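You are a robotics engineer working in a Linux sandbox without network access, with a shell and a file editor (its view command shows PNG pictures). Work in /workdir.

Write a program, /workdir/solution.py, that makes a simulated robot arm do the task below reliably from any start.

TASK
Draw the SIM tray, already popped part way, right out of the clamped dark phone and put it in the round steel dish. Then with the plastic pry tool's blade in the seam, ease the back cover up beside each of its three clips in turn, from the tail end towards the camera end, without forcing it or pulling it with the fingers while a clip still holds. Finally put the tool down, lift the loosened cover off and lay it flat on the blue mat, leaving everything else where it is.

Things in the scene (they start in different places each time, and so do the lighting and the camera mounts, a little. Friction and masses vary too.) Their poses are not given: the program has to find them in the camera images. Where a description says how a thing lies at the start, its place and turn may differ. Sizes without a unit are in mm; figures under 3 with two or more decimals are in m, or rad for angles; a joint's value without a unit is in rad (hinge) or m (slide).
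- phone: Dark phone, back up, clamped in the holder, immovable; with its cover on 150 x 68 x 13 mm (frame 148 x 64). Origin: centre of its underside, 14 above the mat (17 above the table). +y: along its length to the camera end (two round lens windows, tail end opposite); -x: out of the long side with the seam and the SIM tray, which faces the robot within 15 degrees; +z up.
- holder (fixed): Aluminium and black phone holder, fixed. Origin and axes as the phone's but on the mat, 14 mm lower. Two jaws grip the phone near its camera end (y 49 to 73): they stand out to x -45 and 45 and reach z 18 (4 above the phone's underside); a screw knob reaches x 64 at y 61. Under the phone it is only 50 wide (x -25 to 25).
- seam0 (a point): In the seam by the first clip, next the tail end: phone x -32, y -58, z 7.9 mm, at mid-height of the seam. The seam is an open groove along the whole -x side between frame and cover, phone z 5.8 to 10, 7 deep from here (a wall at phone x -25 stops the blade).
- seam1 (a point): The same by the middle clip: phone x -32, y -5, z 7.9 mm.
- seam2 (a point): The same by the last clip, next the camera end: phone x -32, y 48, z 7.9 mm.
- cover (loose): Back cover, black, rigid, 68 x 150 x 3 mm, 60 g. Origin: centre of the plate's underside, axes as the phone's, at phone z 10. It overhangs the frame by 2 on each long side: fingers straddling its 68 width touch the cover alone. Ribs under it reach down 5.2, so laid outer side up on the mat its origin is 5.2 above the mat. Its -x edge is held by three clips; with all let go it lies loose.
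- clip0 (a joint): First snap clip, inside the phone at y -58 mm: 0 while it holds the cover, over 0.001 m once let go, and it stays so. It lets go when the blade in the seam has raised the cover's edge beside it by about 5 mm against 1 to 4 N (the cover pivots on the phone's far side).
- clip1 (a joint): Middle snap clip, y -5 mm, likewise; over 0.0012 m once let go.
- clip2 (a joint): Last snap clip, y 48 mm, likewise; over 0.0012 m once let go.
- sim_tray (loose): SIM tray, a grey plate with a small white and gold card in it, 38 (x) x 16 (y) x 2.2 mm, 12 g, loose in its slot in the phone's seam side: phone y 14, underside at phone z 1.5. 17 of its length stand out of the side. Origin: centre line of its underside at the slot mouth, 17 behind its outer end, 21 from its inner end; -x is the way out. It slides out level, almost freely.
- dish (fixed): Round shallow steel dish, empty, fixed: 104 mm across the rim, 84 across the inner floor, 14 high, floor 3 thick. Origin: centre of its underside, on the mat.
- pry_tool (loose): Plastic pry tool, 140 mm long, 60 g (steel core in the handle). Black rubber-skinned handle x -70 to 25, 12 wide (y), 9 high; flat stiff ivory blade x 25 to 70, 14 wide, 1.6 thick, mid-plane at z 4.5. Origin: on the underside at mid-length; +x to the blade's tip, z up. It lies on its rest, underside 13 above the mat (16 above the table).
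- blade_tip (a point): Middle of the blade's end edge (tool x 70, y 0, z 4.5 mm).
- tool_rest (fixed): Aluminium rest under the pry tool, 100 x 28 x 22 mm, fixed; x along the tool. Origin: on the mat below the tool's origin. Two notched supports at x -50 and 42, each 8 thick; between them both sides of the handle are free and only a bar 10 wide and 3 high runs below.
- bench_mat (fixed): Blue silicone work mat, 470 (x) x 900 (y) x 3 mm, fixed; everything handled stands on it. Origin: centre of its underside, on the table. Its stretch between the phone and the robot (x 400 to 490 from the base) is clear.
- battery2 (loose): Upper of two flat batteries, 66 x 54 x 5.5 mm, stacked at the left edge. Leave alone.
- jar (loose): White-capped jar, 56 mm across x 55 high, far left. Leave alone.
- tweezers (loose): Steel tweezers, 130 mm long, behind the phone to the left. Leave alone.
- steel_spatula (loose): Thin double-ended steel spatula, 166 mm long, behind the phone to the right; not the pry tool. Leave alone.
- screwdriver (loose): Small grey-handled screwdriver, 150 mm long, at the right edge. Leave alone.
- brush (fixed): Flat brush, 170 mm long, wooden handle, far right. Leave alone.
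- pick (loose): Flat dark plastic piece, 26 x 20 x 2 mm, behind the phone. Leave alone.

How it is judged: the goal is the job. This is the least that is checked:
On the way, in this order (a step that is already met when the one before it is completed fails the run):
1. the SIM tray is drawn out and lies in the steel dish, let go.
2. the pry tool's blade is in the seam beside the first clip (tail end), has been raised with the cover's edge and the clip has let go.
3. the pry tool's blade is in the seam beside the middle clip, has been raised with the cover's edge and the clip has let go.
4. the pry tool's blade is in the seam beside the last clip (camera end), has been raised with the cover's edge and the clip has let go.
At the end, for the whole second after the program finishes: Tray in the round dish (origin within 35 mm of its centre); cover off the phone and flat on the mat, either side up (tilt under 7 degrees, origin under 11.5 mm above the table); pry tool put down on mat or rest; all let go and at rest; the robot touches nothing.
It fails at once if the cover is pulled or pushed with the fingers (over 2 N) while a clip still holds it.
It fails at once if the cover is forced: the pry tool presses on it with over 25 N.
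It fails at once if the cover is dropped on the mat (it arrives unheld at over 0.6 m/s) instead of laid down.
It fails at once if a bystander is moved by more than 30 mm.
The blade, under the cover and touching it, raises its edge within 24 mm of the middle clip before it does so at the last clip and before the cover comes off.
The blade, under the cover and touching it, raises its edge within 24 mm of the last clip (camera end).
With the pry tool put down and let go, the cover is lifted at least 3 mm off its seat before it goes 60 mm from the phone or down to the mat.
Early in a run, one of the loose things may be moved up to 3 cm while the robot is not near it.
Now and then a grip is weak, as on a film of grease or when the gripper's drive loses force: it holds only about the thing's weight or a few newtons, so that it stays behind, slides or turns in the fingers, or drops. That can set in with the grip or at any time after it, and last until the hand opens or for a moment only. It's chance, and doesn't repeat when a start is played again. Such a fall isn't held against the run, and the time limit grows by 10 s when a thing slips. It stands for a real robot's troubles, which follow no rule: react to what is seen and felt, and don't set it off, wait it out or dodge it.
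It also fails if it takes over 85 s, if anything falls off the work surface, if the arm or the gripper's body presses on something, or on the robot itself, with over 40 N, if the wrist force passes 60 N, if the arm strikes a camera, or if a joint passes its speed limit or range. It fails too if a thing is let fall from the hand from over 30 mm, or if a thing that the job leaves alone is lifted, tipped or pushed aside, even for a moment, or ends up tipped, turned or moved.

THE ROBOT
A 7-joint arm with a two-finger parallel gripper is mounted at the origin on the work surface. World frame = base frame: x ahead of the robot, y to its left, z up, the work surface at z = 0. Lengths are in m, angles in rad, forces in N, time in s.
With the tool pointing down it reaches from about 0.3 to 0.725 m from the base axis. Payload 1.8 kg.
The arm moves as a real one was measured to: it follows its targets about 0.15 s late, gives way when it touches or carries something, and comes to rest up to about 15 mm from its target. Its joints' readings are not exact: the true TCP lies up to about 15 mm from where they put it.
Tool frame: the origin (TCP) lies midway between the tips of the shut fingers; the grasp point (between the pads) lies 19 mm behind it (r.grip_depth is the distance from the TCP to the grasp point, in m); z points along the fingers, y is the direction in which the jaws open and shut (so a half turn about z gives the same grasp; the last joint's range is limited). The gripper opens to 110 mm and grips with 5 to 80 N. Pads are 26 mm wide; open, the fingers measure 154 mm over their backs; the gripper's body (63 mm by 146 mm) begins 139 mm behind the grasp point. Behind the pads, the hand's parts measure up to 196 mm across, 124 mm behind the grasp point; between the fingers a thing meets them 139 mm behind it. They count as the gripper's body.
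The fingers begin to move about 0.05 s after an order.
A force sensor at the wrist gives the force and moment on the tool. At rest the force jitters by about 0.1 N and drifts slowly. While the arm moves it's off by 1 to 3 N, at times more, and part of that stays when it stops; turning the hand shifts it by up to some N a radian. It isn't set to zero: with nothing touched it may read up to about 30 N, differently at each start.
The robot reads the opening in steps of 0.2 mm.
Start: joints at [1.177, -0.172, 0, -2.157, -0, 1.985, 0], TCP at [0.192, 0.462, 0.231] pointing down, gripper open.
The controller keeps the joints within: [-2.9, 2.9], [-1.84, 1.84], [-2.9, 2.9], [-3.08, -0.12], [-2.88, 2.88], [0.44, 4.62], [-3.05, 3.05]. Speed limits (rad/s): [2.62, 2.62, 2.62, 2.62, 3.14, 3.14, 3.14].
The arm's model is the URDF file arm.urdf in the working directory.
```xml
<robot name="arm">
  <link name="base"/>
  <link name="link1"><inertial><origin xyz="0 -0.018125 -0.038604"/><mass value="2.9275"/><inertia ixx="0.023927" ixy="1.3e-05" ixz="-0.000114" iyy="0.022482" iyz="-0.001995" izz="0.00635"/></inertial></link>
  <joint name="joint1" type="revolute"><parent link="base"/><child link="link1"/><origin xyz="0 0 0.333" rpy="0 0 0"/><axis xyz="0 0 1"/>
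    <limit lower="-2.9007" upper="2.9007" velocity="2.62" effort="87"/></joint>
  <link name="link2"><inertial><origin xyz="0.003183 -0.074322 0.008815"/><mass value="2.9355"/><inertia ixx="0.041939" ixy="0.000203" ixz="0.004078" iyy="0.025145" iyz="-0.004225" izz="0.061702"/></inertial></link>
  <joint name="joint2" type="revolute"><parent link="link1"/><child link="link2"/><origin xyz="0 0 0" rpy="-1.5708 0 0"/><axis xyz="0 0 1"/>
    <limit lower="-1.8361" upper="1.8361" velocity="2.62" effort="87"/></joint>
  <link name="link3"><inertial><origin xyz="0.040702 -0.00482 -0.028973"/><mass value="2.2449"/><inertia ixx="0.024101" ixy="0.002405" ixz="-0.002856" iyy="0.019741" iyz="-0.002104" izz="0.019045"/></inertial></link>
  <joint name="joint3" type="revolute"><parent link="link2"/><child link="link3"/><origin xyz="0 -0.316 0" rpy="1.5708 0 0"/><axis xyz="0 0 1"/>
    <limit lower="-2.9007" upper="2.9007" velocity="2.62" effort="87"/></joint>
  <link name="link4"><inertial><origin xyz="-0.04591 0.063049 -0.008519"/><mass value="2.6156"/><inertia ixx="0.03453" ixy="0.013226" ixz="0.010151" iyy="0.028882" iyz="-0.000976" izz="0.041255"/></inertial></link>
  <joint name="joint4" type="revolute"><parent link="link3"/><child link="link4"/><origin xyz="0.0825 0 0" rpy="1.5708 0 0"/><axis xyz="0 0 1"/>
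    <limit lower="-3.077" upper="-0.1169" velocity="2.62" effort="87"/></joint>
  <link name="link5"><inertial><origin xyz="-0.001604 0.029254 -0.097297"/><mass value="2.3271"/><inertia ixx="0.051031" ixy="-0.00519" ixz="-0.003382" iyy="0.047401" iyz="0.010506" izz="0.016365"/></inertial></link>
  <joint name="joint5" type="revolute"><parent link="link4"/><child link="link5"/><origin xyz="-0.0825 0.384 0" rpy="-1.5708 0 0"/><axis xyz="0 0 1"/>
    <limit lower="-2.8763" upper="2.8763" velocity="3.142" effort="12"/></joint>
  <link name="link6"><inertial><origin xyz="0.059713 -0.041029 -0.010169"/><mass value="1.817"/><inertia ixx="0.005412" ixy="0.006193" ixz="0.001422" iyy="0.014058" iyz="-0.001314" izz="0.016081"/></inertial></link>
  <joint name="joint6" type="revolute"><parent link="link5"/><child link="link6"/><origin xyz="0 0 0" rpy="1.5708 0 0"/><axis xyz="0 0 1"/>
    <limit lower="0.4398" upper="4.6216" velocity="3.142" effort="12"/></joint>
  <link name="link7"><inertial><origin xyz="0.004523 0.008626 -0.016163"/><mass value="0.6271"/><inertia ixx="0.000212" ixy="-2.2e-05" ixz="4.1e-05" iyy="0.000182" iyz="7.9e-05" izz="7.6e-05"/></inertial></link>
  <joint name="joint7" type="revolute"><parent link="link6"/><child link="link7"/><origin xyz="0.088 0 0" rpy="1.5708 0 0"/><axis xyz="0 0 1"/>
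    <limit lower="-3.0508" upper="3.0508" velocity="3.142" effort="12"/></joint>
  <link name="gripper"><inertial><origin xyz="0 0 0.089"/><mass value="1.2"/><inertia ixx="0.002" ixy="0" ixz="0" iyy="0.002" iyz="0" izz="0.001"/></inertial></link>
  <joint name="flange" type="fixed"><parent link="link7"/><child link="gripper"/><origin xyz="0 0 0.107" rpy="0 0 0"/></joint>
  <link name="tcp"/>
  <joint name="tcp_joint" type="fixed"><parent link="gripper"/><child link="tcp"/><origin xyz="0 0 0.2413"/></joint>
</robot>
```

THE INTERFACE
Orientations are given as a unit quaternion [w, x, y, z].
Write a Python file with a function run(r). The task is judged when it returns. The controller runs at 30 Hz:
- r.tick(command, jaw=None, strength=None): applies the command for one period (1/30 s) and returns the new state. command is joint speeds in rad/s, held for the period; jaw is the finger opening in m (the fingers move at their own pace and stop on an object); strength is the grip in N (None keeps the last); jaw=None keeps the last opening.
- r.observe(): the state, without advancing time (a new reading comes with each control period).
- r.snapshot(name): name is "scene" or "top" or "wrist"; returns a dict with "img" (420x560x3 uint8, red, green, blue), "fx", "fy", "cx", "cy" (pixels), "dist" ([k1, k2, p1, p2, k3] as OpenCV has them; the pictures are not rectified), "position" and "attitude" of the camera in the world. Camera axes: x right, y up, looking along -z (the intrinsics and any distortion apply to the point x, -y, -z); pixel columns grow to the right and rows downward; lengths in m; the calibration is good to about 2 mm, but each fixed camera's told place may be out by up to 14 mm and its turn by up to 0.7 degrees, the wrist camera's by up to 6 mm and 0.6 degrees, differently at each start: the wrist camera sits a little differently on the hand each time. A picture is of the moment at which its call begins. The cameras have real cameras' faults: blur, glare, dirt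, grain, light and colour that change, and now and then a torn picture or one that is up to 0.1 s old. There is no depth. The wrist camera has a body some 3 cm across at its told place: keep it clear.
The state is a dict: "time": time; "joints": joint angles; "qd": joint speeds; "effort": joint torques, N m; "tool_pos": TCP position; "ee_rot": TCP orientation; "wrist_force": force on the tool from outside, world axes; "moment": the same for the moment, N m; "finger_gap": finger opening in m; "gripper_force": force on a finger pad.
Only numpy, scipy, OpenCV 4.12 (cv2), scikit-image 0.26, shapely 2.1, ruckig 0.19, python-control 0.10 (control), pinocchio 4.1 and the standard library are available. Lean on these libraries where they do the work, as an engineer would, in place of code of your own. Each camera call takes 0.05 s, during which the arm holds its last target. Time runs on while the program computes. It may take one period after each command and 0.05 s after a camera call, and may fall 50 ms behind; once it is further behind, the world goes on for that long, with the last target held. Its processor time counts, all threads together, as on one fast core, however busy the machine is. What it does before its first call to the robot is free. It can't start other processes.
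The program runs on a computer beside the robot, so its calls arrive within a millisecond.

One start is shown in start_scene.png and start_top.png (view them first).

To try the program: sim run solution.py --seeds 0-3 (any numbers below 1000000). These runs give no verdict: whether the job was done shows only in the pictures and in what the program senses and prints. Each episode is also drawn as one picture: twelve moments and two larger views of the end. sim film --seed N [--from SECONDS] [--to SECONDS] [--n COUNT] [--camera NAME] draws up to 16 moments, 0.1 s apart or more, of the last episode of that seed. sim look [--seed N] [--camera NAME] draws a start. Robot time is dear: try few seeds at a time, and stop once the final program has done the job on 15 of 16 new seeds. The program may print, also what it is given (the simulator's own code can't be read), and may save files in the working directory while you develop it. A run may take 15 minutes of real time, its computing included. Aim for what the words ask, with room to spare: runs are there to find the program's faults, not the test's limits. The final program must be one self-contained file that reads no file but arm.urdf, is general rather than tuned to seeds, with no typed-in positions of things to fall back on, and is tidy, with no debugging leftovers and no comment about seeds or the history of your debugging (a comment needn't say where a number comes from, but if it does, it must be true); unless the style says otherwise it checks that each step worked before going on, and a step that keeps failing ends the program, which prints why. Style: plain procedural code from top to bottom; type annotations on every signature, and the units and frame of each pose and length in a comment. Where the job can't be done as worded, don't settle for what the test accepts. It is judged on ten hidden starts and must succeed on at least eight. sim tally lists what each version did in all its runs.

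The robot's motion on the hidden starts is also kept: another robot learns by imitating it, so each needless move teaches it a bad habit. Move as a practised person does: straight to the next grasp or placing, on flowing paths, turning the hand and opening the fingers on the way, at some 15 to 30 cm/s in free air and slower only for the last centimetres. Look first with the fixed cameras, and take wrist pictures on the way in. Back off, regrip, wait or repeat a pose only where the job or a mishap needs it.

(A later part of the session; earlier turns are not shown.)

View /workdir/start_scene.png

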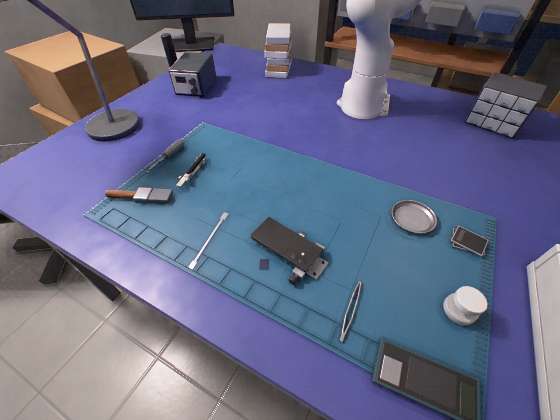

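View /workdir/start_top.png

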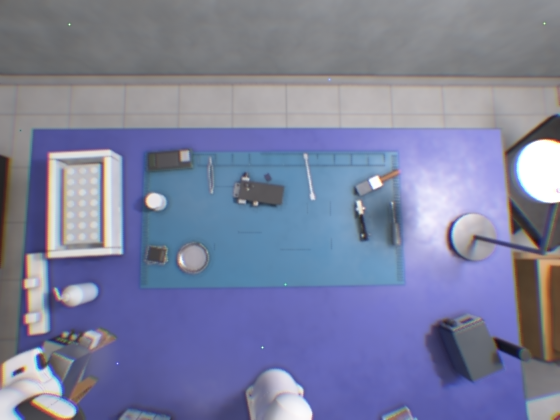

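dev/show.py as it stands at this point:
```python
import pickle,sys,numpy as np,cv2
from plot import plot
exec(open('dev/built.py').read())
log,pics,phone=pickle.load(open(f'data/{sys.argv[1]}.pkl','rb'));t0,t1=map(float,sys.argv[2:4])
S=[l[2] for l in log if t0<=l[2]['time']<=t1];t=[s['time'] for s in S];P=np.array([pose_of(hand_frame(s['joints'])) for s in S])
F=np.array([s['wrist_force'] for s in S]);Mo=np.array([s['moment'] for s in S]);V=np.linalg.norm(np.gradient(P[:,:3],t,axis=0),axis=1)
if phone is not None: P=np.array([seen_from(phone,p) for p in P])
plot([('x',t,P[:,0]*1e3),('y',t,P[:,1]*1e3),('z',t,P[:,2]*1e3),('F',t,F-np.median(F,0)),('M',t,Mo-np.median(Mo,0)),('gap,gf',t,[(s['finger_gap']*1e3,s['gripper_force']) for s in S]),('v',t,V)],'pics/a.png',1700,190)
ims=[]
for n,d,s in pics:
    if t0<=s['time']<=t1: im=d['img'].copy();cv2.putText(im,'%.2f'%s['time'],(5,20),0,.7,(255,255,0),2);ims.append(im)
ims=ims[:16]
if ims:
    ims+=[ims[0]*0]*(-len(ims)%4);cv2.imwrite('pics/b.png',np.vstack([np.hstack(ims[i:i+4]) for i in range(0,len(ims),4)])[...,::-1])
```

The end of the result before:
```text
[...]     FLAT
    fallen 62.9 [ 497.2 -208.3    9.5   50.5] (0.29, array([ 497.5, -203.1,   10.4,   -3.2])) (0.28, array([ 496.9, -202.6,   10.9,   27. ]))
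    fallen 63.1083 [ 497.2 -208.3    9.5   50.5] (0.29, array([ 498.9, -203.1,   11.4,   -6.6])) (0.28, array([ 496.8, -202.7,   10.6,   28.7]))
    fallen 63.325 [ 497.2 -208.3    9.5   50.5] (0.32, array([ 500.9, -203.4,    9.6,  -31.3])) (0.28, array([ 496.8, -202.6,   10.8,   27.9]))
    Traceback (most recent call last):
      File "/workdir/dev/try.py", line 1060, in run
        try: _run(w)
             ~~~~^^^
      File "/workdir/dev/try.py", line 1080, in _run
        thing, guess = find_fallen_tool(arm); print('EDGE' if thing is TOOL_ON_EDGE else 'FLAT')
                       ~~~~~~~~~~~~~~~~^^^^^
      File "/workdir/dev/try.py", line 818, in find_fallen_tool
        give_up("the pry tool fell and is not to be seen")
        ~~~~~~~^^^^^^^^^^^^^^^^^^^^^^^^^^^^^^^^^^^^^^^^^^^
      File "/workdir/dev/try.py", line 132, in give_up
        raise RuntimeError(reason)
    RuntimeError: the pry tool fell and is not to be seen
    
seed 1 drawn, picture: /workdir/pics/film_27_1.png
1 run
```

```bash
cd /workdir; python dev/show.py d_1 28 37; cp pics/b.png pics/c.png; python dev/show.py d_1 49 64; python -c "
import cv2,numpy as np
cv2.imwrite('pics/c.png',np.vstack([cv2.imread('pics/c.png'),cv2.imread('pics/b.png')]))"
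```

View /workdir/pics/c.png

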